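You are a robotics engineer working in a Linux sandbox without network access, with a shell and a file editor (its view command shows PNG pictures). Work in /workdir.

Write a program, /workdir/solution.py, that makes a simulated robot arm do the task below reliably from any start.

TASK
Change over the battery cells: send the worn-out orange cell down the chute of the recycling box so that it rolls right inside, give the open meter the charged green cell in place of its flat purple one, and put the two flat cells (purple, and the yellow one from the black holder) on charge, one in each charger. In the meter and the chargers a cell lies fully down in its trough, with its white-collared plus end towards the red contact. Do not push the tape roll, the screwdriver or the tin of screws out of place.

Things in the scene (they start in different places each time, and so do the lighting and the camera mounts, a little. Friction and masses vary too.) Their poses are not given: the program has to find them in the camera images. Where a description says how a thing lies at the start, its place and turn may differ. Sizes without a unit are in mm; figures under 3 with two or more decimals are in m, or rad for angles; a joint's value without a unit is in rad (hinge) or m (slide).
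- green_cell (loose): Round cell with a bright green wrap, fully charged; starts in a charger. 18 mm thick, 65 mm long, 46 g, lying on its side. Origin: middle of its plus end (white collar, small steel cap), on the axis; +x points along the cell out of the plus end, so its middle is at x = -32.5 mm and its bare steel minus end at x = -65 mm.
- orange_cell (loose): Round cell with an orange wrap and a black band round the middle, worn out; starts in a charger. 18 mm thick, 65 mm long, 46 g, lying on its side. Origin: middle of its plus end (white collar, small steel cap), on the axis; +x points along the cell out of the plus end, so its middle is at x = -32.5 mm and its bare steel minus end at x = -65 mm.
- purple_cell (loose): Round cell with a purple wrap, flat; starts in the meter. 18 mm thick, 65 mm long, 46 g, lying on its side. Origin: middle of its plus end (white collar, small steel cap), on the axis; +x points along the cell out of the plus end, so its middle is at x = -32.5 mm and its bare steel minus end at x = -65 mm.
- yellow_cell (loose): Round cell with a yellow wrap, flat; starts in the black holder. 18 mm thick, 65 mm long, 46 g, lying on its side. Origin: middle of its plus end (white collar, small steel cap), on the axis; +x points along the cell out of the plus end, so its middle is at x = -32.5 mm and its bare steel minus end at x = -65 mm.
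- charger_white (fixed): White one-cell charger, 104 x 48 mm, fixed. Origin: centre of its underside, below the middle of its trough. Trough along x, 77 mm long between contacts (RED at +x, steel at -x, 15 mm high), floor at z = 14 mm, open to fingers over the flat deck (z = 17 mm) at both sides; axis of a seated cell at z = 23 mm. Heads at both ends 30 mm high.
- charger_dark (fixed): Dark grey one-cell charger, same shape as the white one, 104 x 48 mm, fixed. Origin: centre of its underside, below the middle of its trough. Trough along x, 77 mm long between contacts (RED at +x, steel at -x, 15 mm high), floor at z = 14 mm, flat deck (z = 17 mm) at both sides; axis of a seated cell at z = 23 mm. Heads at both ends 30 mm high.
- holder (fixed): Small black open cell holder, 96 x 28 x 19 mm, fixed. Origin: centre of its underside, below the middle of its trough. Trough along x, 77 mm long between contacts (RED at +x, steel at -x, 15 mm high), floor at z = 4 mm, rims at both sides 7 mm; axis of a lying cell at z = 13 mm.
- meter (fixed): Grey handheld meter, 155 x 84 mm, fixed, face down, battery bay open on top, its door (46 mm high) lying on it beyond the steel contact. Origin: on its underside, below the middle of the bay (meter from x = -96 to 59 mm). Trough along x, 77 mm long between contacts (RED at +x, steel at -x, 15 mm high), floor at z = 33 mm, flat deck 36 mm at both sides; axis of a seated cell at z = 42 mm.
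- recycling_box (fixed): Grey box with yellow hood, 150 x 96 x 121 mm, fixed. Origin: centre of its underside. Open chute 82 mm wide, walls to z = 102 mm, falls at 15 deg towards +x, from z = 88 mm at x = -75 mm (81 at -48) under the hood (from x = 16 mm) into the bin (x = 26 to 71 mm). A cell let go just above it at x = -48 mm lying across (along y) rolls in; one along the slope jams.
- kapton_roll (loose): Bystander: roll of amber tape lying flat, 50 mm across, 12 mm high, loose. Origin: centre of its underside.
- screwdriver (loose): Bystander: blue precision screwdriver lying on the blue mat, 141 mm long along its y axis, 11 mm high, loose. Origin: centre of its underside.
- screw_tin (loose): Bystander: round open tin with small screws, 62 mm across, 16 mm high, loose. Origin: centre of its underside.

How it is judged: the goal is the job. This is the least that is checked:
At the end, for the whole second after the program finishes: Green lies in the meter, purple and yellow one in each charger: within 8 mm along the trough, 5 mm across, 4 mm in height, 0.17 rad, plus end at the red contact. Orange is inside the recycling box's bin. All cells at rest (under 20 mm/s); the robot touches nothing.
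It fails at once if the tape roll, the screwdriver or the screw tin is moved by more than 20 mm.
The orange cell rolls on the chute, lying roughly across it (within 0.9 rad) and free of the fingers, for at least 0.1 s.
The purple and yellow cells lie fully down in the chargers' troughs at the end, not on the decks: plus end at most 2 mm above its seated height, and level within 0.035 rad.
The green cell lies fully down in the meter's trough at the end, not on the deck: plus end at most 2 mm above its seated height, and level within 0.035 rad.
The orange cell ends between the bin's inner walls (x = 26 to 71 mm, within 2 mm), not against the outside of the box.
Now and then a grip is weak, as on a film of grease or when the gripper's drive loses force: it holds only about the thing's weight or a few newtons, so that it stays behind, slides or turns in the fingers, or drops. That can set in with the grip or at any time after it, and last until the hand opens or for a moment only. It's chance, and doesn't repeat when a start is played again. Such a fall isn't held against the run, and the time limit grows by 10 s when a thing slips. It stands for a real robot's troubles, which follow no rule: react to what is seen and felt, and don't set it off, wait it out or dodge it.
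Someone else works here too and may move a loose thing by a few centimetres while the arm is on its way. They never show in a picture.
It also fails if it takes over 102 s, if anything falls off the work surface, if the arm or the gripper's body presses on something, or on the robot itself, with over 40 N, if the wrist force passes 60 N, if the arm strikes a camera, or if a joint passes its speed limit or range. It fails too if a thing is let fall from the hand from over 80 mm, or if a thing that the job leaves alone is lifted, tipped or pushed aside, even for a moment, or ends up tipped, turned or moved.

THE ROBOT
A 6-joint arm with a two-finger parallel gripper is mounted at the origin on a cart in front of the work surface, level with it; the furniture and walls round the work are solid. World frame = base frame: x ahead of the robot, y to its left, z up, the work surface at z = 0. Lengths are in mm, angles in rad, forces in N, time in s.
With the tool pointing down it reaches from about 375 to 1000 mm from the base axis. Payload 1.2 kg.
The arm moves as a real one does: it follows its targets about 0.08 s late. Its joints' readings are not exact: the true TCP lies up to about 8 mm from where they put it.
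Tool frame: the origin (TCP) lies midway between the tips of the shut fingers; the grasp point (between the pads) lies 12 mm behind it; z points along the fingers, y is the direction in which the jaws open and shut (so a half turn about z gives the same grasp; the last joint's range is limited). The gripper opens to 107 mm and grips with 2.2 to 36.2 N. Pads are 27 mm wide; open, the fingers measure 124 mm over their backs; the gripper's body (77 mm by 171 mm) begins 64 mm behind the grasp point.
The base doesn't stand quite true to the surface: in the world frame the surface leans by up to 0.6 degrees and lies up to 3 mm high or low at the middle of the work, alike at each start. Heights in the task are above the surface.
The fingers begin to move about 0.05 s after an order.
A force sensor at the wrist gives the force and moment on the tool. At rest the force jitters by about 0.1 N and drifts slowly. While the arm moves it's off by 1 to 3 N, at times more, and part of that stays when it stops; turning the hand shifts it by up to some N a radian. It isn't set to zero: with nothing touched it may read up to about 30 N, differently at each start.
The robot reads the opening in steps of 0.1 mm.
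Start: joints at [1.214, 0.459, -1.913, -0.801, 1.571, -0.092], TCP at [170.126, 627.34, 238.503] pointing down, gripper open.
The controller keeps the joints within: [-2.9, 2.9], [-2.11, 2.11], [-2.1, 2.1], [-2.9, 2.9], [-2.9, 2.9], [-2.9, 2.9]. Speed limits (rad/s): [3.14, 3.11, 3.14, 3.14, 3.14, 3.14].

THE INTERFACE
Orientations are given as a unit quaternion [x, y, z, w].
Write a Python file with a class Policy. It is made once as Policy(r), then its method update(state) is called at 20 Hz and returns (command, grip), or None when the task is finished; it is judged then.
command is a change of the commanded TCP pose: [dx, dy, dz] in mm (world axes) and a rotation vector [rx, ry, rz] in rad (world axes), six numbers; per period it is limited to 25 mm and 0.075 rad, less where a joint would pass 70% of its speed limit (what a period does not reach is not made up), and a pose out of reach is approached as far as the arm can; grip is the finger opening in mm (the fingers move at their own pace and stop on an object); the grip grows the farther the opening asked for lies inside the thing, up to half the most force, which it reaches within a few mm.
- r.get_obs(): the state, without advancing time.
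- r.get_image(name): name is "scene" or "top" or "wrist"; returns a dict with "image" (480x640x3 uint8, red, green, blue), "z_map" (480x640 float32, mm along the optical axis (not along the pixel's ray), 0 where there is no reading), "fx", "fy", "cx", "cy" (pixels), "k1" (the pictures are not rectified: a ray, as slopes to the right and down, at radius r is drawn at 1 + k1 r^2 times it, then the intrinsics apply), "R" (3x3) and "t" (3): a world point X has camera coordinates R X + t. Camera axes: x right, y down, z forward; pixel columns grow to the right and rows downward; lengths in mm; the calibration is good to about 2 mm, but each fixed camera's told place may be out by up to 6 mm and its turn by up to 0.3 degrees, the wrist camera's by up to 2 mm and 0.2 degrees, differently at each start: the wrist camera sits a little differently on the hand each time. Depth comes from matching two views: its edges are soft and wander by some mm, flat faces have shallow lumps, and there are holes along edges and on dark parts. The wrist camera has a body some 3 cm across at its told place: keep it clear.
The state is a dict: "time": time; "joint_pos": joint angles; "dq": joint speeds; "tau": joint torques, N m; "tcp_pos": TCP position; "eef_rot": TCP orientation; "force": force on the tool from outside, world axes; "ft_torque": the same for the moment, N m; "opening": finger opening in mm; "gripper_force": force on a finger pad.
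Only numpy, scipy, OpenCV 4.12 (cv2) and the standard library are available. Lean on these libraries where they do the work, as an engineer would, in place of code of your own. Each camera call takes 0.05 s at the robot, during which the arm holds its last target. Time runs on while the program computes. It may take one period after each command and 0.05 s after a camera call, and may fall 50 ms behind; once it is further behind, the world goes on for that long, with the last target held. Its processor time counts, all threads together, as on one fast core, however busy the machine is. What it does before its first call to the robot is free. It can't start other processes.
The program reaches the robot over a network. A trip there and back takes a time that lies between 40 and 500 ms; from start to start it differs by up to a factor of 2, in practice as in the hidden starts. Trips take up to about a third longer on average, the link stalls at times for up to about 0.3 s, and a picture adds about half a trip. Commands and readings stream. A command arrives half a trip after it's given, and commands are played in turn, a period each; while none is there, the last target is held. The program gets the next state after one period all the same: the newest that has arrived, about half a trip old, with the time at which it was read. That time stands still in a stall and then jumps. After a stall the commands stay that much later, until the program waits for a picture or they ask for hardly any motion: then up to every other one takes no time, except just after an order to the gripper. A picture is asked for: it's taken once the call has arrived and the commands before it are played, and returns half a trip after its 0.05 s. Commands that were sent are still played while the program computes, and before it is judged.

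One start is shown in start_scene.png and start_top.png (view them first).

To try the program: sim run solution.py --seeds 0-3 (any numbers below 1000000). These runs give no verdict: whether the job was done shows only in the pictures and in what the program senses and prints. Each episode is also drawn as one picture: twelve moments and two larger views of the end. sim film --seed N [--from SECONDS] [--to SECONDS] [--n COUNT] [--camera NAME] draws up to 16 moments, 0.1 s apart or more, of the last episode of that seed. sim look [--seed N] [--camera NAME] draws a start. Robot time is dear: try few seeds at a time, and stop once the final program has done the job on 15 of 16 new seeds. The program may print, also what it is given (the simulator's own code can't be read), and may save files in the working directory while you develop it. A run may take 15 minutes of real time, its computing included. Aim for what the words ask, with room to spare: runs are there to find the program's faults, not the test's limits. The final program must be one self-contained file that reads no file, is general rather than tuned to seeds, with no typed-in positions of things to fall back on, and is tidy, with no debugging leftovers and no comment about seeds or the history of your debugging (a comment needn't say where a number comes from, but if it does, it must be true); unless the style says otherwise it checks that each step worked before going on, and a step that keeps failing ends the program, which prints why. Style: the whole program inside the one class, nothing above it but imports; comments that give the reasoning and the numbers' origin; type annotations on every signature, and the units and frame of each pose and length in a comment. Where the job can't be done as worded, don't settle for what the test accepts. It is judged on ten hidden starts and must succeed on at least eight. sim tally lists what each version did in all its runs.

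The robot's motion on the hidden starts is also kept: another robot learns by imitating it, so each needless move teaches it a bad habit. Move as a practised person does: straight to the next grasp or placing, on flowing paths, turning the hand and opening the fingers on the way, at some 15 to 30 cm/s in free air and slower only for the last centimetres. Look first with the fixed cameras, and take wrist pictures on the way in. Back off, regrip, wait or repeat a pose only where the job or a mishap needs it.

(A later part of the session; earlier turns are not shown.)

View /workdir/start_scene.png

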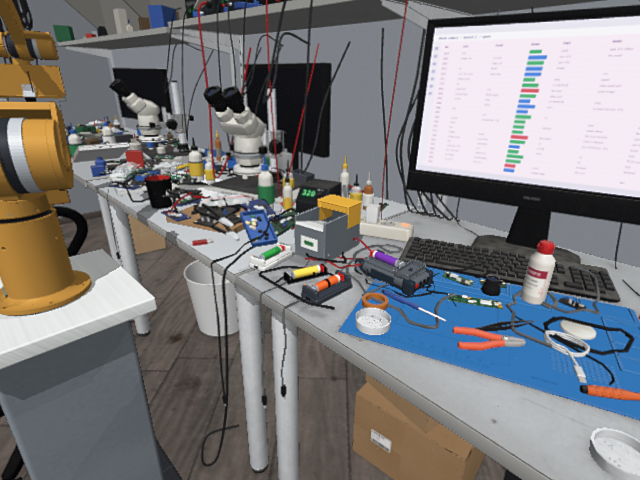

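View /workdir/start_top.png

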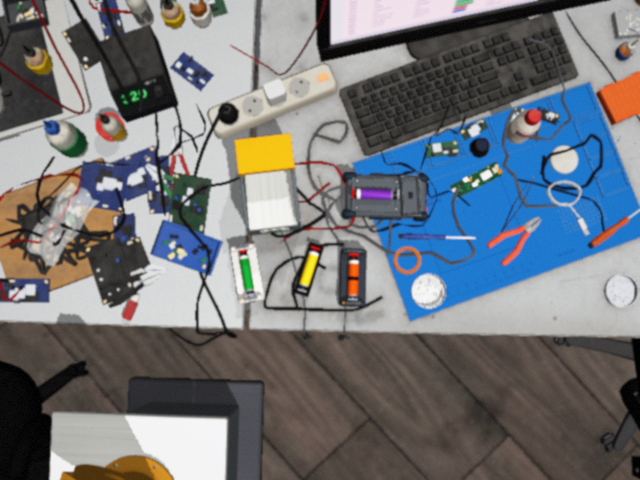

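```bash
cd /workdir; cat > solution.py <<'E'
from itertools import product
from types import SimpleNamespace
from typing import Any, Callable, Generator, Optional

import cv2
import numpy as np
from scipy.ndimage import convolve1d
from scipy.optimize import least_squares
from scipy.spatial import cKDTree
from scipy.spatial.transform import Rotation


class Policy:
    """Changes over the four battery cells.

    Only one order needs no parking place: orange to the box, purple to the charger thus freed,
    green to the meter, yellow to the other charger. Every trough is therefore emptied before it
    is filled, and is measured by the wrist camera while the arm is there. The arm comes back in
    the same posture, so the error of its joint readings cancels.

    Lengths are in mm, angles in rad, forces in N, times in s. Points are in the world frame
    unless a comment names another frame. Four kinds of value recur:
      pose: [x, y, z, yaw, lean_x, lean_y], the TCP and the hand's attitude in the world frame:
            pointing down with tool x at `yaw`, then turned by the rotation vector `lean`.
      cell: 2 x 3, a cell's middle and the unit vector towards its plus end; in the world frame,
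            or in the tool frame where it is called `held`.
      site: a fixed thing: its shape, its origin `pos` and the `yaw` of its x axis (world frame).
      view: a picture with the ray and the world point of every pixel.
    The methods that take time are generators of (command, grip), one item a period.
    """

    class Mishap(Exception):
        """A step went wrong in a way that another try may mend."""

    class Failure(Exception):
        """The job cannot go on."""

    PERIOD = 0.05
    TRIES = 6  # per cell

    # Arm, fitted to logged joint angles and TCP poses: height of the shoulder, upper arm, forearm,
    # link from joint 4 to joint 5, that link's offset to the left, and joint 5 to the TCP.
    SHOULDER, UPPER, FORE, LINK, OFFSET, TOOL = 263.58, 518.4, 379.15, 153.79, 59.96, 217.79
    FLANGE = Rotation.from_matrix([[0, -1, 0], [0, 0, -1], [1, 0, 0]])  # tool frame in link 6
    DOWN = Rotation.from_euler("x", np.pi)

    # Speeds of the TCP (mm/s) in free air, going down to a thing, and over the last 20 mm, where
    # an unforeseen touch must be stopped despite the delay: the arm is about 5 N/mm stiff.
    FAST, BRISK, SLOW = 280.0, 150.0, 45.0
    # Rates (rad/s) under the controller's limits (1.5 and 2.2), so that no command is cut short.
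    TURN_RATE, JOINT_RATE = 1.3, 1.6
    TOUCH = 6.0  # twice the error of the force sensor on the move
    HOVER = 48.0  # height of the last look above a grasp or a placing

    # Openings: round a cell, the same with the hand rolled, squeezing, and "nothing is held".
    OPEN, NARROW, SHUT, EMPTY = 38.0, 27.0, 8.0, 14.0
    # A seated cell's axis is 6 mm above the deck. The fingertips go this far below the axis.
    BITE = 4.6
    # Front corners of the pads' tips in the tool frame, as the wrist camera sees them on average:
    # x, how far each lies outside half the opening, z.
    PAD_CORNER = (PADX, PADY, PADZ)

    # Cell: radius, and the ends of its coloured wrap from its middle (measured in pictures).
    RADIUS, WRAP = 9.0, (-29.5, 26.0)
    # OpenCV hue ranges (0 to 179) of the wraps, from pictures. The box's hood is yellow too.
    HUES = {"orange": (7, 17), "yellow": (20, 35), "green": (55, 75), "purple": (126, 150)}

    # Shapes in their own frames, from the task's sizes and from wrist depth maps; all are mirrored
    # in y. axis: height of a seated cell's axis. flats: (x0, x1, y0, y1, z), level patches that a
    # camera sees, the bench round the thing included. paint: (x0, x1, y1, z0, z1), the cell's wrap
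    # or the hood. solids: (x0, x1, y1, z), blocks that the hand must miss.
    CHARGER = SimpleNamespace(
        axis=23.0, paint=(-30, 26, 9, 23, 32),
        flats=((-38, 38, 12, 22, 17), (-50, -42, 0, 20, 30), (42, 50, 0, 20, 30),
               (-52, 52, 26, 36, 0), (-64, -54, 0, 26, 0), (54, 64, 0, 26, 0)),
        solids=((-52, 52, 24, 17), (-52, -38, 24, 30), (38, 52, 24, 30)))
    HOLDER = SimpleNamespace(
        axis=13.0, paint=(-30, 26, 9, 13, 22),
        flats=((-46, -40, 0, 10, 19), (40, 46, 0, 10, 19),
               (-48, 48, 16, 26, 0), (-60, -50, 0, 14, 0), (50, 60, 0, 14, 0)),
        solids=((-48, 48, 14, 7), (-48, -38, 14, 19), (38, 48, 14, 19)))
    METER = SimpleNamespace(
        axis=42.0, paint=(-30, 26, 9, 42, 51),
        flats=((-42, 48, 12, 30, 36), (-74, -50, 0, 34, 38), (-40, 44, 34, 40, 30),
               (-90, 54, 44, 56, 0), (-110, -98, 0, 42, 0), (62, 74, 0, 42, 0)),
        solids=((-96, 59, 42, 36), (-82, -38, 42, 48), (38, 44, 10, 48)))
    BOX = SimpleNamespace(
        axis=None, paint=(16, 76, 48, 118, 121),
        flats=((18, 74, 0, 46, 121), (-74, 14, 42, 48, 101), (-72, -60, 0, 38, 86),
               (-54, -42, 0, 38, 81), (-36, -24, 0, 38, 76), (-74, 74, 52, 62, 0),
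               (-90, -78, 0, 48, 0)),
        solids=((-75, 75, 48, 102), (16, 76, 49, 121)))

    def __init__(self, r: Any) -> None:
        self.r = r
        self.state = r.get_obs()
        self.grip = float(self.state["opening"])
        # The arm starts pointing straight down. Taking its sag out of the readings gives the pose
        # that the controller holds, and that the commands add up from.
        self.start = np.array(self.state["joint_pos"], float)
        self.start[3] = np.pi / 2 - self.start[1] + self.start[2]
        self.tcp, self.attitude = self._forward(self.start)  # as commanded, world frame
        self.slopes = {}  # camera -> ray of each pixel, camera frame
        self.mount = None  # wrist camera's told place and turn in the tool frame
        self.mount_error = np.zeros(3)  # true less told place of the wrist camera, tool frame
        self.top_error = np.zeros(3)  # where the arm finds things less where the top camera does
        self.sites = {}  # by the colour of the cell that starts in them, and "box"
        self.cells = {}  # colour -> cell, as last known
        self.decoys = {}  # colour -> points of other things of that colour, as the top camera has them
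        self.furniture = None  # points of what stands at the height of the wrist
        self.steps = self._job()

    def update(self, state: dict) -> Optional[tuple[np.ndarray, float]]:
        self.state = state
        try:
            return next(self.steps, None)
        except self.Failure as why:
            print(f"Stopped at {state['time']:.1f} s: {why}.")
            return None

    # ------------------------------------------------------------------------------------ the job

    def _job(self) -> Generator:
        self._survey()
        self._calibrate_wrist()
        for colour, target in (("orange", "box"), ("purple", "orange"), ("green", "purple"),
                               ("yellow", "green")):
            yield from self._transfer(colour, self.sites[target])
        yield from self._glide([self._ease(self._raised(self._pose(), 60.0))], [self.BRISK])
        print(f"All four cells are in place after {self.state['time']:.1f} s.")

    def _transfer(self, colour: str, target: SimpleNamespace) -> Generator:
        """Brings a cell to a site, fetching it anew from wherever a mishap leaves it."""
        for _ in range(self.TRIES):
            try:
                if self.cells[colour] is None and not (yield from self._search(colour)):
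                    if target.shape is self.BOX and self._over_chute(self.tcp):
                        return  # it slipped out over the chute and has rolled out of sight
                    raise self.Failure(f"the {colour} cell is nowhere to be seen")
                held = yield from self._pick(colour, target)
                yield from self._place(colour, held, target)
                return
            except self.Mishap as why:
                print(f"{self.state['time']:.1f} s, {colour} cell: {why}; trying again.")
        raise self.Failure(f"the {colour} cell was not in place after {self.TRIES} tries")

    def _pick(self, colour: str, target: SimpleNamespace) -> Generator:
        """Grips a cell so that it can be laid in the target. Returns `held` (tool frame)."""
        yield from self._approach(colour, target)
        held, pose, self.grip = self._plan_grasp(self.cells[colour], target)
        if (yield from self._descend(pose)) > 2.5:
            raise self.Mishap("the fingers met something on the way down")
        self.grip = self.SHUT
        yield from self._wait(1.0, lambda: self.state["opening"] < self.EMPTY or (
            self.state["opening"] < 2 * self.RADIUS + 1 and self.state["gripper_force"] > 10))
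        if abs(self.state["opening"] - 2 * self.RADIUS) > 2 or self.state["gripper_force"] < 10:
            yield from self._let_go()
            raise self.Mishap("the fingers have no firm hold")
        return held

    def _approach(self, colour: str, target: SimpleNamespace) -> Generator:
        """Comes to hover over a cell and measures it; a second look only if it is not as expected."""
        home = self.sites[colour]
        for _ in range(5):
            expected = self.cells[colour]
            _, pose, _ = self._plan_grasp(expected, target)
            self.grip = self.OPEN
            yield from self._travel(self._raised(pose, self.HOVER))
            view = yield from self._look()
            if not home.measured:
                in_view = yield from self._measure_site(home, view)
                if not in_view:
                    self.cells[colour] = self._seat(home)
                    continue
            seat = next((site for site in self.sites.values() if site.measured and site.shape.axis
                         and self._lies_in(view, colour, site)), None)
            cell = (self._seated_cell(view, colour, seat, expected) if seat
                    else self._loose_cell(view, colour, expected))
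            self.cells[colour] = cell
            if cell is None:
                raise self.Mishap("it is not where it was")
            # A cell outside a trough may be rolling still: it has to be seen twice in one place.
            if np.linalg.norm(cell[0] - expected[0]) < (25.0 if seat else 2.0):
                _, pose, _ = self._plan_grasp(cell, target)
                if abs(pose[3] - self._pose()[3]) < 0.5:
                    return
        raise self.Mishap("it does not lie still")

    def _place(self, colour: str, held: np.ndarray, target: SimpleNamespace) -> Generator:
        """Carries the held cell (tool frame) to the target, lets it go and checks where it lies."""
        source = self.cells[colour]
        if (yield from self._travel(self._raised(self._plan_release(held, target), self.HOVER),
                                    self._hand_empty)):
            # Lost just after the lift, it has stayed behind; lost later, it may be anywhere.
            stayed = np.linalg.norm(self.state["tcp_pos"] - source[0]) < self.HOVER
            self.cells[colour] = source if stayed else None
            raise self.Mishap("it slipped out of the fingers")
        view = yield from self._look()
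        if not target.measured:
            yield from self._measure_site(target, view)
        held = self._held_cell(view, colour, held)
        pose = self._plan_release(held, target)
        self.cells[colour] = None
        if not self._hand_empty():
            yield from self._descend(pose)
        if self._hand_empty() and self.tcp[2] > pose[2] + 10:
            raise self.Mishap("it slipped out of the fingers")
        yield from self._let_go()
        if target.shape is self.BOX:
            yield from self._check_chute(colour, target)
        else:
            yield from self._check_trough(colour, target)

    def _check_chute(self, colour: str, box: SimpleNamespace) -> Generator:
        """Lifts the fingers out of the cell's way and sees that it has gone under the hood."""
        yield from self._glide([self._ease(self._raised(self._pose(), self.HOVER))], [self.BRISK])
        for _ in range(3):
            view = yield from self._look()
            points = view.points[self._mask(view, colour) & view.smooth]
            if np.count_nonzero(self._over_chute(points) & (points[:, 2] > box.pos[2] + 50)) < 50:
                return
            yield from self._wait(0.3)
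        raise self.Mishap("it has jammed on the chute")

    def _check_trough(self, colour: str, site: SimpleNamespace) -> Generator:
        """Sees between the open fingers that the cell is down in the trough, the right way round."""
        for _ in range(2):
            view = yield from self._look()
            if self._lies_in(view, colour, site):
                self.cells[colour] = self._seat(site)
                if self._plus_evidence(view, colour, self.cells[colour]) > -0.15:
                    return
                self.cells[colour][1] *= -1
                raise self.Mishap("it lies the wrong way round")
            yield from self._wait(0.4)  # it may yet roll in
        self.cells[colour] = self._loose_cell(view, colour, self._seat(site))
        raise self.Mishap("it is not down in the trough")

    def _search(self, colour: str) -> Generator:
        """Looks for a lost cell: from where the arm is, then with the arm out of the way."""
        self.grip = self.OPEN
        yield from self._wait(0.5)  # to let it land
        start = self._pose()
        aside = np.r_[0.75 * start[:2], 190.0, start[3], 0.0, 0.0]
        aside[:2] *= max(1.0, 400.0 / np.hypot(*aside[:2]))  # no nearer the base than is in reach
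        for stand in (None, self._raised(start, 190.0 - start[2]), aside):
            if stand is not None:
                yield from self._travel(stand)
            view = yield from self._look()
            self.cells[colour] = self._loose_cell(view, colour, None)
            for camera in ("top", "scene"):
                if self.cells[colour] is None:
                    self.cells[colour] = self._distant_cell(self._shoot(camera), colour)
            if self.cells[colour] is not None:
                return True
        yield from self._travel(start)
        return False

    def _let_go(self) -> Generator:
        self.grip = self.OPEN if self._finger_drop(self.attitude, self.OPEN) < 1.0 + (
            self._finger_drop(self.attitude, self.NARROW)) else self.NARROW
        yield from self._wait(0.15)
        yield from self._wait(1.0, lambda: self.state["opening"] > self.grip - 3)

    def _hand_empty(self) -> bool:
        return self.state["opening"] < self.EMPTY

    # ------------------------------------------------------------------------------------- motion

    def _step(self, tcp: np.ndarray, attitude: Rotation) -> tuple[np.ndarray, float]:
        """The command that takes the TCP to a point and attitude (world frame) in one period."""
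        command = np.r_[tcp - self.tcp, (attitude * self.attitude.inv()).as_rotvec()]
        self.tcp, self.attitude = tcp, attitude
        return command, self.grip

    def _wait(self, longest: float, done: Callable[[], bool] = lambda: False) -> Generator:
        for _ in range(round(longest / self.PERIOD)):
            if done():
                return
            yield self._step(self.tcp, self.attitude)

    def _look(self) -> Generator:
        """Takes a wrist picture, and makes sure that the arm is where the commands should have it."""
        view = self._shoot("wrist")
        if self._off_course():
            yield from self._wait(0.3)
            if self._off_course():
                self.tcp = np.array(self.state["tcp_pos"], float)
                self.attitude = Rotation.from_quat(self.state["eef_rot"])
        return view

    def _off_course(self) -> bool:
        """Whether the arm is off its commanded pose by more than it overshoots when it stops."""
        state = self.r.get_obs()
        turn = (Rotation.from_quat(state["eef_rot"]) * self.attitude.inv()).magnitude()
        return np.linalg.norm(state["tcp_pos"] - self.tcp) > 2.5 or turn > 0.015

    def _timed(self, corners: np.ndarray, speeds: list, in_joints: bool = False) -> np.ndarray:
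        """A row a period along the lines between corners (poses, or joint angles).

        Each leg is run as fast as its speed (mm/s) and the rate limits allow. Smoothing over
        time then rounds the corners and eases the start and the stop.
        """
        share = np.linspace(0, 1, 11)[1:, None]
        rows = np.vstack([corners[:1]] + [a + (b - a) * share for a, b in zip(corners, corners[1:])])
        tcp, attitude = self._forward(rows) if in_joints else (rows[:, :3], self._attitude(rows))
        joints = rows if in_joints else self._inverse(rows)
        spans = np.max([np.linalg.norm(np.diff(tcp, axis=0), axis=1) / np.repeat(speeds, 10),
                        (attitude[1:] * attitude[:-1].inv()).magnitude() / self.TURN_RATE,
                        np.abs(np.diff(joints, axis=0)).max(axis=1) / self.JOINT_RATE], axis=0)
        times = np.r_[0.0, np.cumsum(spans + 1e-6)]
        half = 7 if in_joints else 4 if max(speeds) > self.BRISK else 2  # periods
        clock = np.arange(-half, np.ceil(times[-1] / self.PERIOD) + half + 1) * self.PERIOD
        rows = np.column_stack([np.interp(clock, times, column) for column in rows.T])
        window = np.hanning(2 * half + 3)[1:-1]
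        return convolve1d(rows, window / window.sum(), axis=0, mode="nearest")[1:]

    def _play(self, poses: np.ndarray, stop: Callable[[], bool]) -> Generator:
        """Sends poses, one a period. Returns whether `stop` cut them short."""
        for pose, attitude in zip(poses, self._attitude(poses)):
            if stop():
                return True
            yield self._step(pose[:3], attitude)
        return False

    def _glide(self, corners: list, speeds: list,
               stop: Callable[[], bool] = lambda: False) -> Generator:
        return (yield from self._play(self._timed(np.array([self._pose(), *corners]), speeds), stop))

    def _descend(self, pose: np.ndarray) -> Generator:
        """Lines up on the way down to a pose, and stops at a touch. Returns the height left (mm)."""
        rest = self.state["force"][2]
        lined_up = self._raised(pose, np.clip(self.tcp[2] - pose[2], 0.0, 20.0))

        def touches() -> bool:
            return self.state["force"][2] - rest > self.TOUCH

        if not (yield from self._glide([lined_up, pose], [self.BRISK, self.SLOW], touches)):
            yield from self._wait(0.1, touches)  # the arm lags its target by about this much
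        if touches():
            yield self._step(np.r_[self.tcp[:2], self.state["tcp_pos"][2] + 0.5], self.attitude)
            yield from self._wait(0.15)
        return self.tcp[2] - pose[2]

    def _travel(self, goal: np.ndarray, stop: Callable[[], bool] = lambda: False) -> Generator:
        """Goes to a pose in the air by the lowest arch that is clear. Returns whether cut short."""
        goal = self._ease(goal)
        if self.state["joint_pos"][4] > 0:
            yield from self._turn_wrist_over(goal)
            return False
        start = self._pose()
        distance = np.linalg.norm(goal[:2] - start[:2])
        if distance < 15 and abs(goal[3] - start[3]) < 0.3:
            return (yield from self._glide([goal], [self.BRISK], stop))
        # From down at the work, first go straight up, out from between the contacts.
        low = self._room(start[None], self.OPEN, True)[0] < 12 or start[2] < 40
        lifted = self._ease(self._raised(start, 32.0)) if low else start
        lowest = max(lifted[2], goal[2]) + min(20.0, 0.08 * distance)
        best, most = None, -np.inf
        for extra, inset in product(np.arange(0.0, 121.0, 20.0), (0.25, 0.08)):
            arch = lifted + (goal - lifted) * np.array([inset, 0.5, 1 - inset])[:, None]
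            arch[:, 2] = lowest + extra
            corners = np.array([start, lifted, *map(self._ease, arch), goal])
            poses = self._timed(corners, [self.BRISK] + [self.FAST] * 4)
            away = np.minimum(np.linalg.norm(poses[:, :3] - start[:3], axis=1),
                              np.linalg.norm(poses[:, :3] - goal[:3], axis=1))
            # Room to spare is asked for only away from the ends, which are as they are.
            room = np.minimum(self._room(poses, self.OPEN, True), self._arm_room(poses) + 10)
            room = room[away > 25].min(initial=np.inf)
            if room > most:
                best, most = poses, room
            if room > 10:
                break
        if not (yield from self._play(best, stop)):
            return False
        # Cut short: brake along the path.
        index = np.argmin(np.linalg.norm(best[:, :3] - self.tcp, axis=1))
        braking = np.column_stack([np.interp(index + np.cumsum([0.75, 0.5, 0.25]),
                                             np.arange(len(best)), column) for column in best.T])
        yield from self._play(braking, lambda: False)
        return True

    def _turn_wrist_over(self, goal: np.ndarray) -> Generator:
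        """Swings from the start to a pose over the work, turning the wrist over on the way.

        As the arm starts, the link from joint 4 to joint 5 points outwards, and joint 3's limit
        keeps a downward hand over 600 mm from the base, beyond the chargers. With the link
        pointing inwards the hand reaches from about 320 to 720 mm. The only way there leads
        through joint 5 = 0, so this one move is planned in the joints.
        """
        above = self._inverse(self._ease(self._raised(goal, 175.0 - goal[2]))[None])[0]
        # The elbow stays folded until the arm faces the bench, to pass what stands on its left.
        share = np.clip(self.start[0] / (self.start[0] - above[0]), 0.3, 0.8)
        passing = self.start + share * (above - self.start)
        pitch = passing[1] - passing[2] + passing[3]
        passing[1:4] = self.start[1], self.start[2], pitch - self.start[1] + self.start[2]
        corners = np.array([self.start, passing, above, self._inverse(goal[None])[0]])
        for tcp, attitude in zip(*self._forward(self._timed(corners, [self.FAST] * 3, True))):
            yield self._step(tcp, attitude)
        if self.state["joint_pos"][4] > -1.0:
            raise self.Failure("the wrist did not turn over")

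    # --------------------------------------------------------------------------------- kinematics

    def _forward(self, q: np.ndarray) -> tuple[np.ndarray, Rotation]:
        """TCP (world frame) and attitude for joint angles, one set or rows of them."""
        angles = np.stack([q[..., 1], q[..., 1] - q[..., 2], q[..., 1] - q[..., 2] + q[..., 3]], -1)
        lengths = [self.UPPER, self.FORE, self.LINK]
        wrist = np.stack([np.sin(angles) @ lengths, np.full(q.shape[:-1], self.OFFSET),
                          np.cos(angles) @ lengths + self.SHOULDER], -1)
        base = Rotation.from_euler("z", q[..., :1])
        turns = np.stack([angles[..., 2], q[..., 4], -q[..., 5]], -1)
        attitude = base * Rotation.from_euler("YZY", turns) * self.FLANGE
        return base.apply(wrist) + attitude.apply([0, 0, self.TOOL]), attitude

    def _inverse(self, poses: np.ndarray) -> np.ndarray:
        """Joint angles for rows of poses, with the wrist turned over (joint 5 negative)."""
        attitude = self._attitude(poses)
        wrist = poses[:, :3] - attitude.apply([0, 0, self.TOOL])
        radius = np.sqrt((wrist[:, :2] ** 2).sum(axis=1) - self.OFFSET ** 2)
        base = np.arctan2(wrist[:, 1], wrist[:, 0]) - np.arctan2(self.OFFSET, radius)
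        local = Rotation.from_euler("z", -base[:, None]) * attitude * self.FLANGE.inv()
        first, middle, last = local.as_euler("YZY").T
        pitch = first % (2 * np.pi) + np.pi  # the other of the two Euler solutions
        out = radius - self.LINK * np.sin(pitch)
        up = wrist[:, 2] - self.SHOULDER - self.LINK * np.cos(pitch)
        bend = np.arccos(np.clip((out ** 2 + up ** 2 - self.UPPER ** 2 - self.FORE ** 2)
                                 / (2 * self.UPPER * self.FORE), -1, 1))
        upper = np.arctan2(out, up) - np.arctan2(self.FORE * np.sin(bend),
                                                 self.UPPER + self.FORE * np.cos(bend))
        return np.column_stack([base, upper, -bend, pitch - upper - bend, -middle,
                                -last % (2 * np.pi) - np.pi])

    def _attitude(self, poses: np.ndarray) -> Rotation:
        lean = np.concatenate([poses[..., 4:], np.zeros_like(poses[..., :1])], -1)
        return Rotation.from_rotvec(lean) * Rotation.from_euler("z", poses[..., 3:4]) * self.DOWN

    def _poses(self, tcp: np.ndarray, attitude: Rotation) -> np.ndarray:
        """Rows of poses for TCP points and attitudes; yaw is counted so that joint 6 never wraps."""
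        fingers = attitude.apply([0, 0, 1])
        lean = np.cross([0, 0, -1], fingers)
        lean /= np.sinc(np.arccos(np.clip(-fingers[:, 2:], -1, 1)) / np.pi)
        ahead = (Rotation.from_rotvec(-lean) * attitude).apply([1, 0, 0])
        base = np.arctan2(tcp[:, 1], tcp[:, 0]) - self.OFFSET / np.hypot(tcp[:, 0], tcp[:, 1])
        yaw = (np.arctan2(ahead[:, 1], ahead[:, 0]) - base) % (2 * np.pi) + base
        return np.column_stack([tcp, yaw, lean[:, :2]])

    def _pose(self) -> np.ndarray:
        """The commanded pose."""
        return self._poses(self.tcp[None], Rotation.concatenate([self.attitude]))[0]

    @staticmethod
    def _raised(pose: np.ndarray, height: float) -> np.ndarray:
        return pose + [0, 0, height, 0, 0, 0]

    # ----------------------------------------------------------------------------------- planning

    def _room(self, poses: np.ndarray, opening: float, carrying: bool = False) -> np.ndarray:
        """Least gap (mm, less a margin) between the hand and the fixed things, for rows of poses."""
        # Tool frame x, y, z and margin: fingertips, fingers, their slides, the body's underside
        # and the knob on its back (sizes from the task and from the fixed cameras' depth).
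        half = opening / 2
        hand = [(x, s * (half + y), 0, 0.3) for x in (-13.5, 0, 13.5) for y in (0, 8.5) for s in (-1, 1)]
        hand += [(x, s * (half + y), z, 2) for x in (-14, 14) for s in (-1, 1)
                 for y, z in ((10, -25), (11, -50), (28, -78))]
        hand += [(x, y, -95, 4) for x in (-22, 22) for y in np.linspace(-86, 86, 9)]
        hand += [(x, y, z, 4) for x, z in ((-38, -76), (-55, -86)) for y in (-16, 16)]
        if carrying:
            hand += [(x, y, 5, 0) for x in (-33, 33) for y in (-9, 9)]
        hand = np.array(hand)
        points = poses[:, None, :3] + hand[:, :3] @ self._attitude(poses).as_matrix().transpose(0, 2, 1)
        gap = np.full(points.shape[:2], np.inf)
        for site in self.sites.values():
            x, y, z = np.moveaxis(self._local(site, points), -1, 0)
            for x0, x1, y1, top in site.shape.solids:
                outside = np.maximum(np.maximum(np.maximum(x0 - x, x - x1), np.abs(y) - y1), z - top)
                if top == 102:  # the chute's walls: between them the hand may go down to its floor
                    outside = np.maximum(outside, np.minimum(41 - np.abs(y), z - self._chute(x)))
                gap = np.minimum(gap, outside)
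        return (gap - hand[:, 3]).min(axis=1)

    @staticmethod
    def _chute(x: np.ndarray) -> np.ndarray:
        """Height of the chute's floor at x, both in the box's frame."""
        return 88.0 - (np.maximum(x, -75.0) + 75.0) * np.tan(np.radians(15))

    def _over_chute(self, points: np.ndarray) -> np.ndarray:
        x, y, _ = np.moveaxis(self._local(self.sites["box"], points), -1, 0)
        return (x > -75) & (x < 30) & (np.abs(y) < 41)

    def _arm_room(self, poses: np.ndarray) -> np.ndarray:
        """Room (mm; 0.01 rad counts as 2) to the joints' limits and from wrist to furniture."""
        q = self._inverse(poses)
        joints = np.min([2.86 - q[:, 3], 2.85 - np.abs(q[:, 5]), q[:, 2] + 2.06, -0.35 - q[:, 2]], 0)
        angles = np.column_stack([q[:, 1], q[:, 1] - q[:, 2]])
        out = np.sin(angles) @ [self.UPPER, self.FORE]
        up = np.cos(angles) @ [self.UPPER, self.FORE] + self.SHOULDER
        base = Rotation.from_euler("z", q[:, :1])
        # Joint 4's housing as three balls of 42 mm radius; 15 mm more for the camera's error.
        balls = [base.apply(np.column_stack([out, np.full_like(out, left), up])) for left in (-35, 10, 55)]
        gap = self.furniture.query(balls, distance_upper_bound=120)[0].min(axis=0) - 57
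        return np.minimum(200 * joints, gap)

    def _ease(self, pose: np.ndarray) -> np.ndarray:
        """A pose in the air, leaning outwards as far as it takes to give the arm room."""
        outwards = np.r_[0, 0, 0, 0, pose[1], -pose[0]] / np.hypot(pose[0], pose[1])
        poses = pose + np.arange(0, 0.41, 0.04)[:, None] * outwards
        return poses[np.argmax(np.minimum(self._arm_room(poses), 10.0))]

    def _finger_drop(self, attitude: Rotation, opening: float) -> np.ndarray:
        """How far (mm) the lowest corner of the fingertips lies below the TCP."""
        return np.abs(attitude.as_matrix()[..., 2, :2]) @ [13.5, opening / 2 + 8.5]

    def _hand_on(self, cell: np.ndarray, axes: np.ndarray, rolls: np.ndarray) -> Rotation:
        """Attitudes that lay `axes` (rows, tool frame) along a cell, rolled about it by `rolls`."""
        across = np.cross(cell[1], [0, 0, 1.0])
        across /= np.linalg.norm(across)
        world = np.column_stack([cell[1], across, np.cross(cell[1], across)])
        jaws = np.sign(axes[:, :1]) * [0, 1.0, 0]
        tool = np.stack([axes, jaws, np.cross(axes, jaws)], 1)
        return Rotation.from_rotvec(rolls[:, None] * cell[1]) * Rotation.from_matrix(world @ tool)

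    def _plan_grasp(self, cell: np.ndarray, target: SimpleNamespace) -> tuple[np.ndarray, np.ndarray, float]:
        """The plainest grasp with room at both ends: (held in the tool frame, pose, opening).

        It is the hand upright over the cell's middle, the camera over the minus end, unless the
        box, the furniture or a joint's limit is in the way. Pitch about the jaws' axis is
        preferred to roll about the cell's, which costs depth of grip over the deck.
        """
        plain = np.array([[-1, 0, 0, 0, self.OPEN]], float)
        others = np.array([(way, pitch, roll, shift, opening) for way, pitch, shift, (roll, opening) in
                           product((-1, 1), (0, -0.1, 0.1, -0.2, 0.2, -0.32, 0.32), (0, -10, 10),
                                   ((0, self.OPEN), (0, self.NARROW), (-0.05, self.NARROW),
                                    (0.05, self.NARROW), (-0.1, self.NARROW), (0.1, self.NARROW)))])
        yaw_now = self._pose()[3] if self.state["joint_pos"][4] < 0 else np.pi
        for options in (plain, others):
            way, pitch, roll, shift, opening = options.T
            axes = np.column_stack([way * np.cos(pitch), 0 * pitch, np.sin(pitch)])
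            attitude = self._hand_on(cell, axes, roll)
            drop = np.where(opening == self.OPEN, self._finger_drop(attitude, self.OPEN),
                            self._finger_drop(attitude, self.NARROW))
            middles = axes * shift[:, None] + attitude.inv().apply([0, 0, 1.0]) * [1, 0, 1] * (
                self.BITE - drop + 13.5 * abs(cell[1, 2]))[:, None]
            poses = self._poses(cell[0] - attitude.apply(middles), attitude)
            room = np.zeros(len(options))
            for width in np.unique(opening):
                room[opening == width] = self._room(poses[opening == width], width)
            room = np.minimum(np.minimum(room, self._arm_room(poses)), 0)
            cost = (10 * np.abs(pitch) + 40 * np.abs(roll) + 0.15 * np.abs(shift) + (way > 0)
                    + 0.5 * (opening < self.OPEN) + 0.6 * np.abs(poses[:, 3] - yaw_now) - 3 * room)
            # The far end is weighed for the cheapest grasps first, until none can be better.
            best, least = 0, np.inf
            for i in np.argsort(cost)[:40]:
                if cost[i] >= least:
                    break
                total = cost[i] + self._releases(np.array([middles[i], axes[i]]), target)[1].min()
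                if total < least:
                    best, least = i, total
            if least < 0.6 * np.abs(poses[best, 3] - yaw_now) + 0.1 and least < 1.5:
                break
        return np.array([middles[best], axes[best]]), poses[best], opening[best]

    def _releases(self, held: np.ndarray, target: SimpleNamespace) -> tuple[np.ndarray, np.ndarray]:
        """Poses from which to let a held cell (tool frame) go at the target, and their costs."""
        rolls = np.array([0, -0.05, 0.05, -0.1, 0.1])
        if target.shape is self.BOX:
            # Across the chute at x = -48, whichever way round leaves the hand ready for the meter.
            across = np.array([-np.sin(target.yaw), np.cos(target.yaw), 0])
            across *= np.copysign(1, -held[1, 0] * (across @ self._seat(self.sites["purple"])[1]))
            cell = np.array([self._world(target, [-48, 0, 81 + self.RADIUS + 2]), across])
            floor = target.pos[2] + 88  # the upper finger opens over the chute's top edge
        else:
            cell = self._seat(target) + [[0, 0, 0.6], [0, 0, 0]]  # just clear, so as not to press
            floor = target.pos[2] + target.shape.axis - 6
        attitude = self._hand_on(cell, np.tile(held[1], (len(rolls), 1)), rolls)
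        poses = self._poses(cell[0] - attitude.apply(held[0]), attitude)
        lift = np.maximum(floor + 1.0 + self._finger_drop(attitude, self.NARROW) - poses[:, 2], 0)
        poses[:, 2] += lift
        room = np.minimum(np.minimum(self._room(poses, self.NARROW), self._arm_room(poses)), 0)
        return poses, 25 * np.abs(rolls) - 3 * room

    def _plan_release(self, held: np.ndarray, target: SimpleNamespace) -> np.ndarray:
        poses, costs = self._releases(held, target)
        return poses[np.argmin(costs)]

    @staticmethod
    def _local(site: SimpleNamespace, points: np.ndarray) -> np.ndarray:
        """World points in a site's frame."""
        return (points - site.pos) @ Rotation.from_euler("z", site.yaw).as_matrix()

    @staticmethod
    def _world(site: SimpleNamespace, point: list) -> np.ndarray:
        """A point of a site's frame in the world."""
        return site.pos + Rotation.from_euler("z", site.yaw).apply(point)

    def _seat(self, site: SimpleNamespace) -> np.ndarray:
        """The cell (world frame) that lies seated in a site's trough."""
        return np.array([site.pos + [0, 0, site.shape.axis], [np.cos(site.yaw), np.sin(site.yaw), 0]])

    # ----------------------------------------------------------------------------------- pictures

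    def _shoot(self, camera: str) -> SimpleNamespace:
        """Takes a view. Its `smooth` pixels have a depth, and are not on a soft edge."""
        shot = self.r.get_image(camera)
        if camera not in self.slopes:
            lens = np.array([[shot["fx"], 0, shot["cx"]], [0, shot["fy"], shot["cy"]], [0, 0, 1]])
            pixels = np.mgrid[:480, :640][::-1].reshape(2, -1).T.astype(np.float32)
            slopes = cv2.undistortPoints(pixels[:, None], lens, np.array([shot["k1"], 0, 0, 0]))
            self.slopes[camera] = np.dstack([slopes.reshape(480, 640, 2), np.ones((480, 640), np.float32)])
        turn, depth = np.asarray(shot["R"]), shot["z_map"]
        view = SimpleNamespace(shot=shot, close=camera == "wrist", eye=-turn.T @ shot["t"], moved=np.zeros(3),
                               hsv=cv2.cvtColor(shot["image"], cv2.COLOR_RGB2HSV))
        if view.close:
            if self.mount is None:
                hand = Rotation.from_quat(self.state["eef_rot"]).inv()
                self.mount = hand.apply(view.eye - self.state["tcp_pos"]), hand * Rotation.from_matrix(turn.T)
            view.attitude = Rotation.from_matrix(turn.T) * self.mount[1].inv()
            view.tcp = view.eye - view.attitude.apply(self.mount[0])
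            view.moved = view.attitude.apply(self.mount_error)
        elif camera == "top":
            view.moved = self.top_error
        view.eye = view.eye + view.moved
        view.rays = cv2.transform(self.slopes[camera], turn.T)
        depth = cv2.medianBlur(depth, 3)
        view.points = view.rays * depth[..., None] + view.eye.astype(np.float32)
        step = cv2.morphologyEx(depth, cv2.MORPH_GRADIENT, np.ones((3, 3), np.uint8))
        view.smooth = (depth > 0) & (step < (3.0 if view.close else 25.0))
        return view

    @staticmethod
    def _pixels(view: SimpleNamespace, points: np.ndarray) -> tuple[np.ndarray, np.ndarray]:
        """Rows and columns at which world points are drawn."""
        shot = view.shot
        local = (points - view.eye) @ np.asarray(shot["R"]).T
        slopes = local[..., :2] / local[..., 2:]
        slopes = slopes * (1 + shot["k1"] * (slopes ** 2).sum(axis=-1, keepdims=True))
        return (np.clip(np.rint(slopes[..., 1] * shot["fy"] + shot["cy"]), 0, 479).astype(int),
                np.clip(np.rint(slopes[..., 0] * shot["fx"] + shot["cx"]), 0, 639).astype(int))

    def _mask(self, view: SimpleNamespace, colour: str) -> np.ndarray:
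        """Pixels of a wrap's colour. Green has to be purer, as circuit boards have its hue."""
        low, high = self.HUES[colour]
        purity = 155 if colour == "green" else 95 if colour == "purple" and view.close else 130
        return cv2.inRange(view.hsv, (low, purity, 50), (high, 255, 255)) > 0

    def _blobs(self, view: SimpleNamespace, mask: np.ndarray) -> list[SimpleNamespace]:
        """Patches of a mask, joined over gaps as wide as the orange cell's black band."""
        joined = cv2.dilate(mask.astype(np.uint8), np.ones((29, 29) if view.close else (7, 7), np.uint8))
        count, labels = cv2.connectedComponents(joined)
        rows, columns = np.nonzero(mask & view.smooth)
        labels = labels[rows, columns]
        blobs = []
        for label in np.flatnonzero(np.bincount(labels, minlength=count) >= (100 if view.close else 12)):
            at = rows[labels == label], columns[labels == label]
            points = view.points[at].astype(float)
            spread, directions = np.linalg.eigh(np.cov(points[:, :2].T))
            width, length = np.sqrt(12 * np.maximum(spread, 0))  # of an even rectangle
            _, saturation, value = view.hsv[at].T.astype(float)
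            vividness = (np.clip((saturation - 130) / 60, 0, 1) * np.clip((value - 70) / 60, 0, 1)).sum()
            blobs.append(SimpleNamespace(points=points, middle=np.median(points, axis=0), width=width,
                                         length=length, axis=np.r_[directions[:, 1], 0], vividness=vividness))
        return blobs

    @staticmethod
    def _bench_height(points: np.ndarray) -> float:
        """The commonest height near zero among world points."""
        counts, edges = np.histogram(points[:, 2], np.arange(-20.0, 20.5, 1.0))
        return edges[np.argmax(np.convolve(counts, [1, 2, 1], "same"))] + 0.5

    def _survey(self) -> None:
        """Finds the sites with the top camera, and the furniture with the scene camera."""
        view = self._shoot("top")
        reach = np.hypot(view.points[..., 0], view.points[..., 1])
        near = (reach > 350) & (reach < 800)
        bench = self._bench_height(view.points[near & view.smooth])
        height = view.points[..., 2] - bench
        for name, colour, shape in (("box", "yellow", self.BOX), ("orange", "orange", self.CHARGER),
                                    ("green", "green", self.CHARGER), ("purple", "purple", self.METER),
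                                    ("yellow", "yellow", self.HOLDER)):
            mask = self._mask(view, colour)
            # From 1.3 m the depth is blurred, and a thin thing looks up to 12 mm lower than it is.
            top = shape.paint[4]
            blobs = [blob for blob in self._blobs(view, mask & near & (height > top - 18) & (height < top + 15))
                     if shape is self.BOX or (blob.width < 28 and blob.length < 72)]
            if not blobs:
                raise self.Failure(f"the top camera does not show the {name}" + " cell" * (name != "box"))
            blob = max(blobs, key=lambda blob: blob.vividness)
            site = SimpleNamespace(shape=shape, colour=colour, pos=np.r_[blob.middle[:2], bench], yaw=0.0,
                                   measured=False, views=[], hidden=shape is not self.BOX and blob.length < 45)
            self._fit_site(site, [view], 56 if shape is self.BOX else 36 if site.hidden else 10, np.pi)
            self.sites[name] = site
            if shape is not self.BOX:
                self.cells[name] = self._seat(site)
                others = view.points[mask & view.smooth]
                self.decoys[name] = cKDTree(others[np.linalg.norm(others - blob.middle, axis=1) > 45])
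        # Only what fills its 20 mm cube with points is furniture: soft edges leave strays in the air.
        view = self._shoot("scene")
        points = view.points[view.smooth]
        points = points[(points[:, 2] > 180) & (points[:, 2] < 480) & (np.hypot(*points[:, :2].T) < 1000)]
        cubes = (points // 20).astype(int) @ [1, 1000, 1000000]
        _, cube, counts = np.unique(cubes, return_inverse=True, return_counts=True)
        self.furniture = cKDTree(points[counts[cube] >= 12][::3])

    def _calibrate_wrist(self) -> None:
        """Finds the wrist camera's true place from the tips of the wide open pads, which are blue."""
        view = self._shoot("wrist")
        depth = view.shot["z_map"]
        pads = (cv2.inRange(view.hsv, (92, 50, 30), (110, 255, 255)) > 0) & (depth > 0) & (depth < 260)
        pads = cv2.morphologyEx(pads.astype(np.uint8), cv2.MORPH_OPEN, np.ones((3, 3), np.uint8))
        across, corners = [], []
        for side, half in ((-1, pads * (np.arange(640) < 320)), (1, pads * (np.arange(640) >= 320))):
            rows, columns = np.nonzero(half)
            if len(rows) < 1000:
                return  # the told place is then used, and that is good to 2 mm
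            inner = side * np.min(side * columns[rows < rows.min() + 12])
            ray = view.attitude.inv().apply(view.rays[rows.min(), inner])
            across.append(np.eye(3) - np.outer(ray, ray) / (ray @ ray))
            x, beyond, z = self.PAD_CORNER
            corners.append(across[-1] @ [x, side * (self.state["opening"] / 2 + beyond), z])
        error = np.linalg.solve(sum(across), sum(corners)) - self.mount[0]
        if np.abs(error).max() < 3.5:
            self.mount_error = error

    def _fit_site(self, site: SimpleNamespace, views: list, reach: int, turn: float) -> tuple[float, float]:
        """Moves a site, by up to `reach` mm and `turn` rad, to where its shape fits the views best.

        A spot seen at its proper height speaks for a placing and one seen lower against it. One
        seen higher says little, for boards and cables lie over some of the sites. Returns how
        uncertain the fit is, in mm and rad.
        """
        shape = site.shape
        close = views[0].close
        step, slack, doubt = (1, 2.5, 40.0) if close else (2, 7.0, 60.0)  # mm, mm, mm^2
        levels = sorted({flat[4] for flat in shape.flats})
        x0, x1, y1, low, top = shape.paint
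        patches = [(*flat[:4], levels.index(flat[4]), 1) for flat in shape.flats] + [(x0, x1, 0, y1, -2, 1)]
        if shape.axis:
            patches += [(36, 44, 0, 10, -1, 1), (-44, -36, 0, 10, -1, -1)]  # red contact, steel contact
        long = (max(max(-patch[0], patch[1]) for patch in patches) + reach) // step
        wide = (max(patch[3] for patch in patches) + reach) // step
        half = int(np.hypot(long, wide)) + 1
        evidence = np.zeros((2 * half, 2 * half, len(levels) + 2), np.float32)
        clouds = []
        for view in views:
            spot = (view.points[..., :2] - site.pos[:2].astype(np.float32)) / step + half
            keep = (view.smooth & (spot[..., 0] >= 0) & (spot[..., 0] < 2 * half) & (spot[..., 1] >= 0)
                    & (spot[..., 1] < 2 * half) & (view.points[..., 2] < site.pos[2] + top + 25))
            clouds.append(view.points[keep])
            bench = self._bench_height(clouds[-1][::4])
            hue, saturation, _ = view.hsv[keep].T
            maps = np.full((2 * half, 2 * half, 3), np.nan, np.float32)
            column, row = spot[keep].astype(int).T
            maps[row, column] = np.column_stack([clouds[-1][:, 2] - bench, self._mask(view, site.colour)[keep],
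                                                 ((hue < 5) | (hue > 173)) & (saturation > 140)])
            z, painted, red = np.moveaxis(maps, -1, 0)
            for i, level in enumerate(levels):
                evidence[..., i] += 1.0 * (abs(z - level) < slack) - (z < level - slack) - 0.2 * (z > level + slack)
            painted = (painted > 0) & (z > low - 2 * slack) & (z < top + 2 * slack)
            evidence[..., -2] += 3.0 * painted - ~painted * (2.0 * (z < low - slack + 2) + 0.3 * (z < top + slack))
            evidence[..., -1] += 3.0 * ((red > 0) & (z > low - 2 * slack) & (z < top + 2 * slack))

        yaws = site.yaw + np.arange(-turn, turn, 0.02 if close and turn < 1 else 0.04 * step)
        n = reach // step
        scores = np.zeros((len(yaws), 2 * n + 1, 2 * n + 1))
        for score, yaw in zip(scores, yaws):
            axes = np.array([[np.cos(yaw), -np.sin(yaw)], [np.sin(yaw), np.cos(yaw)]])
            warp = np.column_stack([axes, half - 0.5 - axes @ [long - 0.5, wide - 0.5]])
            sums = cv2.integral(cv2.warpAffine(evidence, warp, (2 * long, 2 * wide),
                                               flags=cv2.INTER_LINEAR | cv2.WARP_INVERSE_MAP))
            for x0, x1, y0, y1, channel, weight in patches:
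                for (x, along), (y, over) in product(((x0, -1), (x1, 1)), ((y0, -1), (y1, 1), (-y1, -1), (-y0, 1))):
                    row, column = wide + round(y / step), long + round(x / step)
                    score += weight * along * over * sums[row - n:row + n + 1, column - n:column + n + 1, channel]

        # The fit is the mean of the placings that are nearly as good as the best.
        loss = (scores.max() - scores) * step ** 2 / doubt
        which, row, column = np.nonzero(loss < 6)
        weights = np.exp(-loss[which, row, column])
        heading = np.exp(1j * yaws[which])
        moves = ((column - n) + 1j * (row - n)) * step * heading
        best = np.argmax(weights)
        alike = weights * (np.abs(np.angle(heading / heading[best])) < 0.6)
        move, mean = np.average(moves, weights=alike), np.average(heading, weights=alike)
        site.pos, site.yaw = np.r_[site.pos[:2] + [move.real, move.imag], bench], float(np.angle(mean))
        if close:
            x, y, z = self._local(site, np.vstack(clouds)[::3]).T
            errors = np.concatenate([z[(x > x0) & (x < x1) & (abs(y) > y0) & (abs(y) < y1)] - level
                                     for x0, x1, y0, y1, level in shape.flats[:1]])
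            if np.count_nonzero(abs(errors) < 4) > 100:
                site.pos[2] += np.median(errors[abs(errors) < 4])
        return (np.sqrt(np.average(np.abs(moves - move) ** 2, weights=weights)),
                np.sqrt(np.average(np.angle(heading / mean) ** 2, weights=weights)))

    def _measure_site(self, site: SimpleNamespace, view: SimpleNamespace) -> Generator:
        """Measures a site in a wrist view. Returns False if the hand had to move for more views."""
        told = site.pos
        reach, turn = (40, np.pi) if site.hidden else (24, 0.24)
        views = [view]
        spread = self._fit_site(site, views, reach, turn)
        for side in self._open_sides(site, view):
            if not site.hidden or (spread[0] < 2.5 and spread[1] < 0.03):
                break
            # Much of it lies under something: peer under that from the side, clear of the box.
            stand = self._world(site, [45, 100 * side, 150])
            yield from self._travel(np.r_[stand, self._pose()[3], 0, 0])
            views.append((yield from self._look()))
            spread = self._fit_site(site, views, reach, turn)
        if not any(other.measured or other is site and site.hidden for other in self.sites.values()):
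            # The first site shows how the top camera and the arm disagree; that holds for all.
            self.top_error = site.pos - told
            for name, other in self.sites.items():
                if other is not site:
                    other.pos = other.pos + self.top_error
                    if name in self.cells:
                        self.cells[name] = self._seat(other)
        site.measured = True
        return len(views) == 1

    def _open_sides(self, site: SimpleNamespace, view: SimpleNamespace) -> list[int]:
        """The two sides of a site (+1 for its +y), the one with less lying on it first."""
        x, y, z = self._local(site, view.points[::4, ::4][view.smooth[::4, ::4]]).T
        return sorted((1, -1), key=lambda side: np.count_nonzero(
            (abs(x) < 50) & (abs(y - 40 * side) < 20) & (z > 20) & (z < 80)))

    def _offsets(self, points: np.ndarray, cell: np.ndarray) -> tuple[np.ndarray, np.ndarray]:
        """For world points, how far along a cell from its middle, and how far outside its surface."""
        along = (points - cell[0]) @ cell[1]
        return along, np.linalg.norm(points - cell[0] - along[:, None] * cell[1], axis=1) - self.RADIUS

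    def _lies_in(self, view: SimpleNamespace, colour: str, site: SimpleNamespace) -> bool:
        """Whether what shows of a cell lies on the surface of a cell seated in the site."""
        inner = cv2.erode(self._mask(view, colour).astype(np.uint8), np.ones((7, 7), np.uint8)) > 0
        along, outside = self._offsets(view.points[inner & view.smooth], self._seat(site))
        near = (abs(along) < 50) & (outside < 10)
        # 1.8 mm is well short of the 3 mm by which a cell on the deck is too high.
        seated = (abs(along) < 37) & (abs(outside) < 1.8)
        return np.count_nonzero(near) > 60 and np.count_nonzero(seated) > 0.85 * np.count_nonzero(near)

    def _fit_cell(self, view: SimpleNamespace, colour: str, guess: np.ndarray,
                  trust: list) -> tuple[np.ndarray, tuple[float, float], float]:
        """Fits a cylinder to the depth and the outline of a wrap, starting from a guess (world frame).

        `trust` is how far the guess may be out: across (mm), in height (mm), in yaw and in pitch.
        Returns the cell, not moved along itself; where the visible wrap begins and ends along
        it; and the share of the wrap's points that lie on the cylinder.
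        """
        mask = self._mask(view, colour)
        rows, columns = np.nonzero(mask)
        along, outside = self._offsets(view.points[rows, columns], guess)
        mask[rows, columns] = (abs(along) < 48) & (outside < 25)
        inner = (cv2.erode(mask.astype(np.uint8), np.ones((7, 7), np.uint8)) > 0) & view.smooth
        points = view.points[inner].astype(float)
        points = points[self._offsets(points, guess)[1] < 8]
        if len(points) < 40:
            return guess, (0.0, 0.0), 0.0
        points = points[::max(1, len(points) // 300)]
        # The true outline is where the view drops away past the cell, not where something covers it.
        rim = mask & (cv2.erode(mask.astype(np.uint8), np.ones((3, 3), np.uint8)) == 0)
        lowest = cv2.erode(view.points[..., 2].copy(), np.ones((11, 11), np.uint8))
        rim &= lowest < guess[0, 2] - 1
        rays = view.rays[rim].astype(float)
        across = np.cross([0, 0, 1], guess[1])
        across /= np.linalg.norm(across)
        up = np.cross(guess[1], across)

        def moved(change: np.ndarray) -> np.ndarray:
            axis = guess[1] + change[2] * across + change[3] * up
            return np.array([guess[0] + change[0] * across + change[1] * up, axis / np.linalg.norm(axis)])

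        def ray_gaps(cell: np.ndarray, rays: np.ndarray) -> np.ndarray:
            normals = np.cross(rays, cell[1])
            return abs(normals @ (view.eye - cell[0])) / np.linalg.norm(normals, axis=1) - self.RADIUS

        def misfit(change: np.ndarray) -> np.ndarray:
            cell = moved(change)  # outline pixels lie half a pixel, 0.2 mm, inside the edge
            return np.r_[self._offsets(points, cell)[1] / 0.8, (ray_gaps(cell, rays) + 0.2) / 0.4]

        change = np.zeros(4)
        for scale in (4.0, 1.0):
            change = least_squares(lambda c: np.r_[misfit(c), np.tile(c / trust, 25)], change, loss="cauchy",
                                   f_scale=scale, x_scale=[1, 1, 0.05, 0.05], ftol=1e-3, max_nfev=12).x
        cell = moved(change)
        # The wrap's ends: where the rays of its pixels strike the cylinder.
        rays = view.rays[mask].astype(float)
        rays = rays[ray_gaps(cell, rays) < -2]
        if len(rays) < 40:
            return guess, (0.0, 0.0), 0.0
        eye = view.eye - cell[0]
        flat_eye, flat = eye - (eye @ cell[1]) * cell[1], rays - np.outer(rays @ cell[1], cell[1])
        a, b = (flat ** 2).sum(axis=1), flat @ flat_eye
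        depth = (-b - np.sqrt(b ** 2 - a * (flat_eye @ flat_eye - self.RADIUS ** 2))) / a
        ends = np.percentile((eye + rays * depth[:, None]) @ cell[1], [0.3, 99.7])
        return cell, (ends[0], ends[1]), float(np.mean(abs(self._offsets(points, cell)[1]) < 1.5))

    def _seated_cell(self, view: SimpleNamespace, colour: str, site: SimpleNamespace,
                     expected: np.ndarray) -> np.ndarray:
        """Measures a cell in its trough. Its outline is sharper than the site's, so it corrects that."""
        seat = self._seat(site)
        cell, (begin, end), _ = self._fit_cell(view, colour, seat, [2.0, 2.0, 0.04, 0.002])
        cell[1, 2] = 0.0
        if end - begin > 18:
            site.pos, site.yaw = cell[0] - [0, 0, site.shape.axis], float(np.arctan2(cell[1, 1], cell[1, 0]))
        cell = self._seat(site)
        if end - begin > 52:
            cell[0] += cell[1] * (begin + end - sum(self.WRAP)) / 2
        if site is not self.sites[colour] and cell[1] @ expected[1] < 0:
            cell[1] *= -1  # it is known to lie the wrong way round
        return cell

    def _loose_cell(self, view: SimpleNamespace, colour: str, expected: Optional[np.ndarray]) -> Optional[np.ndarray]:
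        """Measures a cell that lies anywhere in a wrist view, if there is one."""
        for blob in sorted(self._cell_blobs(view, colour), key=lambda blob: -len(blob.points)):
            axis = np.linalg.eigh(np.cov(blob.points.T))[1][:, 2] if blob.length > 30 else blob.axis
            guess = np.array([blob.middle - [0, 0, 0.85 * self.RADIUS], axis])
            cell, (begin, end), share = self._fit_cell(view, colour, guess, [20.0, 20.0, 1.0, 1.0])
            if share < 0.7 or not 12 < end - begin < 60:
                continue
            cell[0] += cell[1] * (begin + end) / 2
            plus = self._plus_evidence(view, colour, cell)
            if expected is not None:
                plus += 0.05 * (cell[1] @ expected[1])
            cell[1] *= np.copysign(1, plus)
            cell[0] -= cell[1] * sum(self.WRAP) / 2
            return cell
        return None

    def _distant_cell(self, view: SimpleNamespace, colour: str) -> Optional[np.ndarray]:
        """A cell roughly as a fixed camera sees it, good enough to hover over, if there is one."""
        blobs = [blob for blob in self._cell_blobs(view, colour) if blob.vividness > 0.4 * len(blob.points) > 12]
        if not blobs:
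            return None
        blob = max(blobs, key=lambda blob: blob.vividness)
        return np.array([blob.middle, blob.axis])

    def _cell_blobs(self, view: SimpleNamespace, colour: str) -> list[SimpleNamespace]:
        """Patches in reach that may be a cell, and are neither the hood nor known from the start."""
        mask = self._mask(view, colour) & view.smooth
        points = view.points[mask]
        x, y, z = self._local(self.sites["box"], points).T
        reach = np.hypot(points[:, 0], points[:, 1])
        known = self.decoys[colour].query(points - self.top_error, distance_upper_bound=8)[0] < 8
        mask[mask] = (~known & (z > -5) & (z < 112) & (reach > 330) & (reach < 800)
                      & ~((x > 10) & (x < 85) & (abs(y) < 58) & (z > 55)))
        return [blob for blob in self._blobs(view, mask) if blob.width < 28 and blob.length < 72]

    def _held_cell(self, view: SimpleNamespace, colour: str, held: np.ndarray) -> np.ndarray:
        """How the cell lies between the pads (tool frame), for it may have slid or turned."""
        mask = self._mask(view, colour) & view.smooth
        points = view.attitude.inv().apply(view.points[mask] - view.tcp)
        points = points[(abs(points[:, 1]) < 8) & (np.linalg.norm(points, axis=1) < 55)]
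        if len(points) < 300:
            return held
        axis = np.linalg.eigh(np.cov(points[:, ::2].T))[1][:, 1]
        axis = np.insert(axis * np.copysign(1, axis @ held[1, ::2]), 1, 0.0)
        middle = np.median(points, axis=0) * [1, 0, 1] + np.cross(axis, [0, np.sign(axis[0]), 0]) * 0.85 * self.RADIUS
        guess = view.attitude.apply([middle, axis]) + [view.tcp, np.zeros(3)]
        cell, (begin, end), share = self._fit_cell(view, colour, guess, [2.0, 20.0, 0.02, 1.0])
        if share < 0.7 or end - begin < 35:
            return held
        # The end under the camera is always in sight; the other may be behind the fingers' slides.
        cell[0] += cell[1] * (begin - self.WRAP[0] if held[1, 0] < 0 else end - self.WRAP[1])
        seen = view.attitude.inv().apply(cell - [view.tcp, np.zeros(3)])
        seen[1] = seen[1] * [1, 0, 1] / np.hypot(seen[1, 0], seen[1, 2])  # the pads keep it in line
        return seen

    def _plus_evidence(self, view: SimpleNamespace, colour: str, cell: np.ndarray) -> float:
        """Positive if a cell's white collar is at the end its axis points to; 0 if an end is hidden.

        Each end is weighed against the wrap next to it, which has the same light or shadow: so
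        weighed, the collar is about 1.3 times as bright as the steel end.
        """
        towards = view.eye - cell[0] - ((view.eye - cell[0]) @ cell[1]) * cell[1]
        towards /= np.linalg.norm(towards)
        turns = np.linspace(-0.5, 0.5, 9)[:, None]
        ring = self.RADIUS * (np.cos(turns) * towards + np.sin(turns) * np.cross(towards, cell[1]))
        at = self._pixels(view, cell[0] + ring + np.arange(-42, 42, 0.25)[:, None, None] * cell[1])
        wrap = np.flatnonzero(self._mask(view, colour)[at].mean(axis=1) > 0.5)
        if len(wrap) == 0 or not 53 < (wrap[-1] - wrap[0]) / 4 < 58 or wrap[0] < 10 or wrap[-1] > 325:
            return 0.0
        bright = np.median(view.hsv[..., 2][at], axis=1) + 1.0
        ratios = [np.median(bright[edge + way * np.arange(4, 10)]) / np.median(bright[edge - way * np.arange(3, 9)])
                  for edge, way in ((wrap[0], -1), (wrap[-1], 1))]
        return float(np.log(ratios[1] / ratios[0]))
E
sed -i 's/(PADX, PADY, PADZ)/(11.0, 0.0, 0.0)/' solution.py
cat > off.py <<'E'
from u import *
import importlib,time,solution
from solution import Policy
from scipy.spatial.transform import Rotation
np.set_printoptions(suppress=True,precision=2,linewidth=170)
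class Fake:
    def __init__(s,d): s.d=dict(d)
    def get_obs(s): return s.d['obs']
    def get_image(s,n): return s.d[n]
def draw(P,view,site,im,k=1):
    for x0,x1,y1,z in site.shape.solids[:1]+((site.shape.paint[0],site.shape.paint[1],site.shape.paint[2],site.shape.paint[3]),):
        r,c=P._pixels(view,np.array([P._world(site,[x,y,z]) for x,y in((x0,-y1),(x1,-y1),(x1,y1),(x0,y1))]))
        cv2.polylines(im,[(np.c_[c,r]*k+k//2).astype(np.int32)],True,(255,0,255))
    r,c=P._pixels(view,P._world(site,[40,0,site.shape.paint[3]]));cv2.circle(im,(int(c*k),int(r*k)),4,(255,255,0))
def starts():
    out=caps()
    for f in sorted(glob.glob('d/ex_*')):
        pics,log=pickle.load(open(f,'rb'));out.append({'obs':log[0][0],'top':pics[0],'scene':pics[1],'wrist':out[0]['wrist'],'pics':pics,'f':f})
    return out
E
cat > t7.py <<'E'
from off import *
ims=[];E=[]
for d in starts():
    P=Policy(Fake(d));t=time.process_time();P._survey();t1=time.process_time();P._calibrate_wrist()
    if 'f' not in d:E.append(P.mount_error)
    print(d.get('f'),round(t1-t,2),P.mount_error,*[f'{n}:{s.pos.round()} {s.yaw:.2f} {"H"*int(s.hidden)}' for n,s in P.sites.items()],P.furniture.n)
    v=P._shoot('top');im=cv2.resize(d['top']['image'][...,::-1],None,fx=2,fy=2)
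    for s in P.sites.values():draw(P,v,s,im,2)
    ims.append(im[230:690,280:920])
print(np.mean(E,0),np.std(E,0))
cv2.imwrite('a.png',np.vstack([np.hstack([ims[j] for j in r]) for r in((0,2,3),(5,6,7),(8,12,14),(15,16,13))]))
E
python3 t7.py
```

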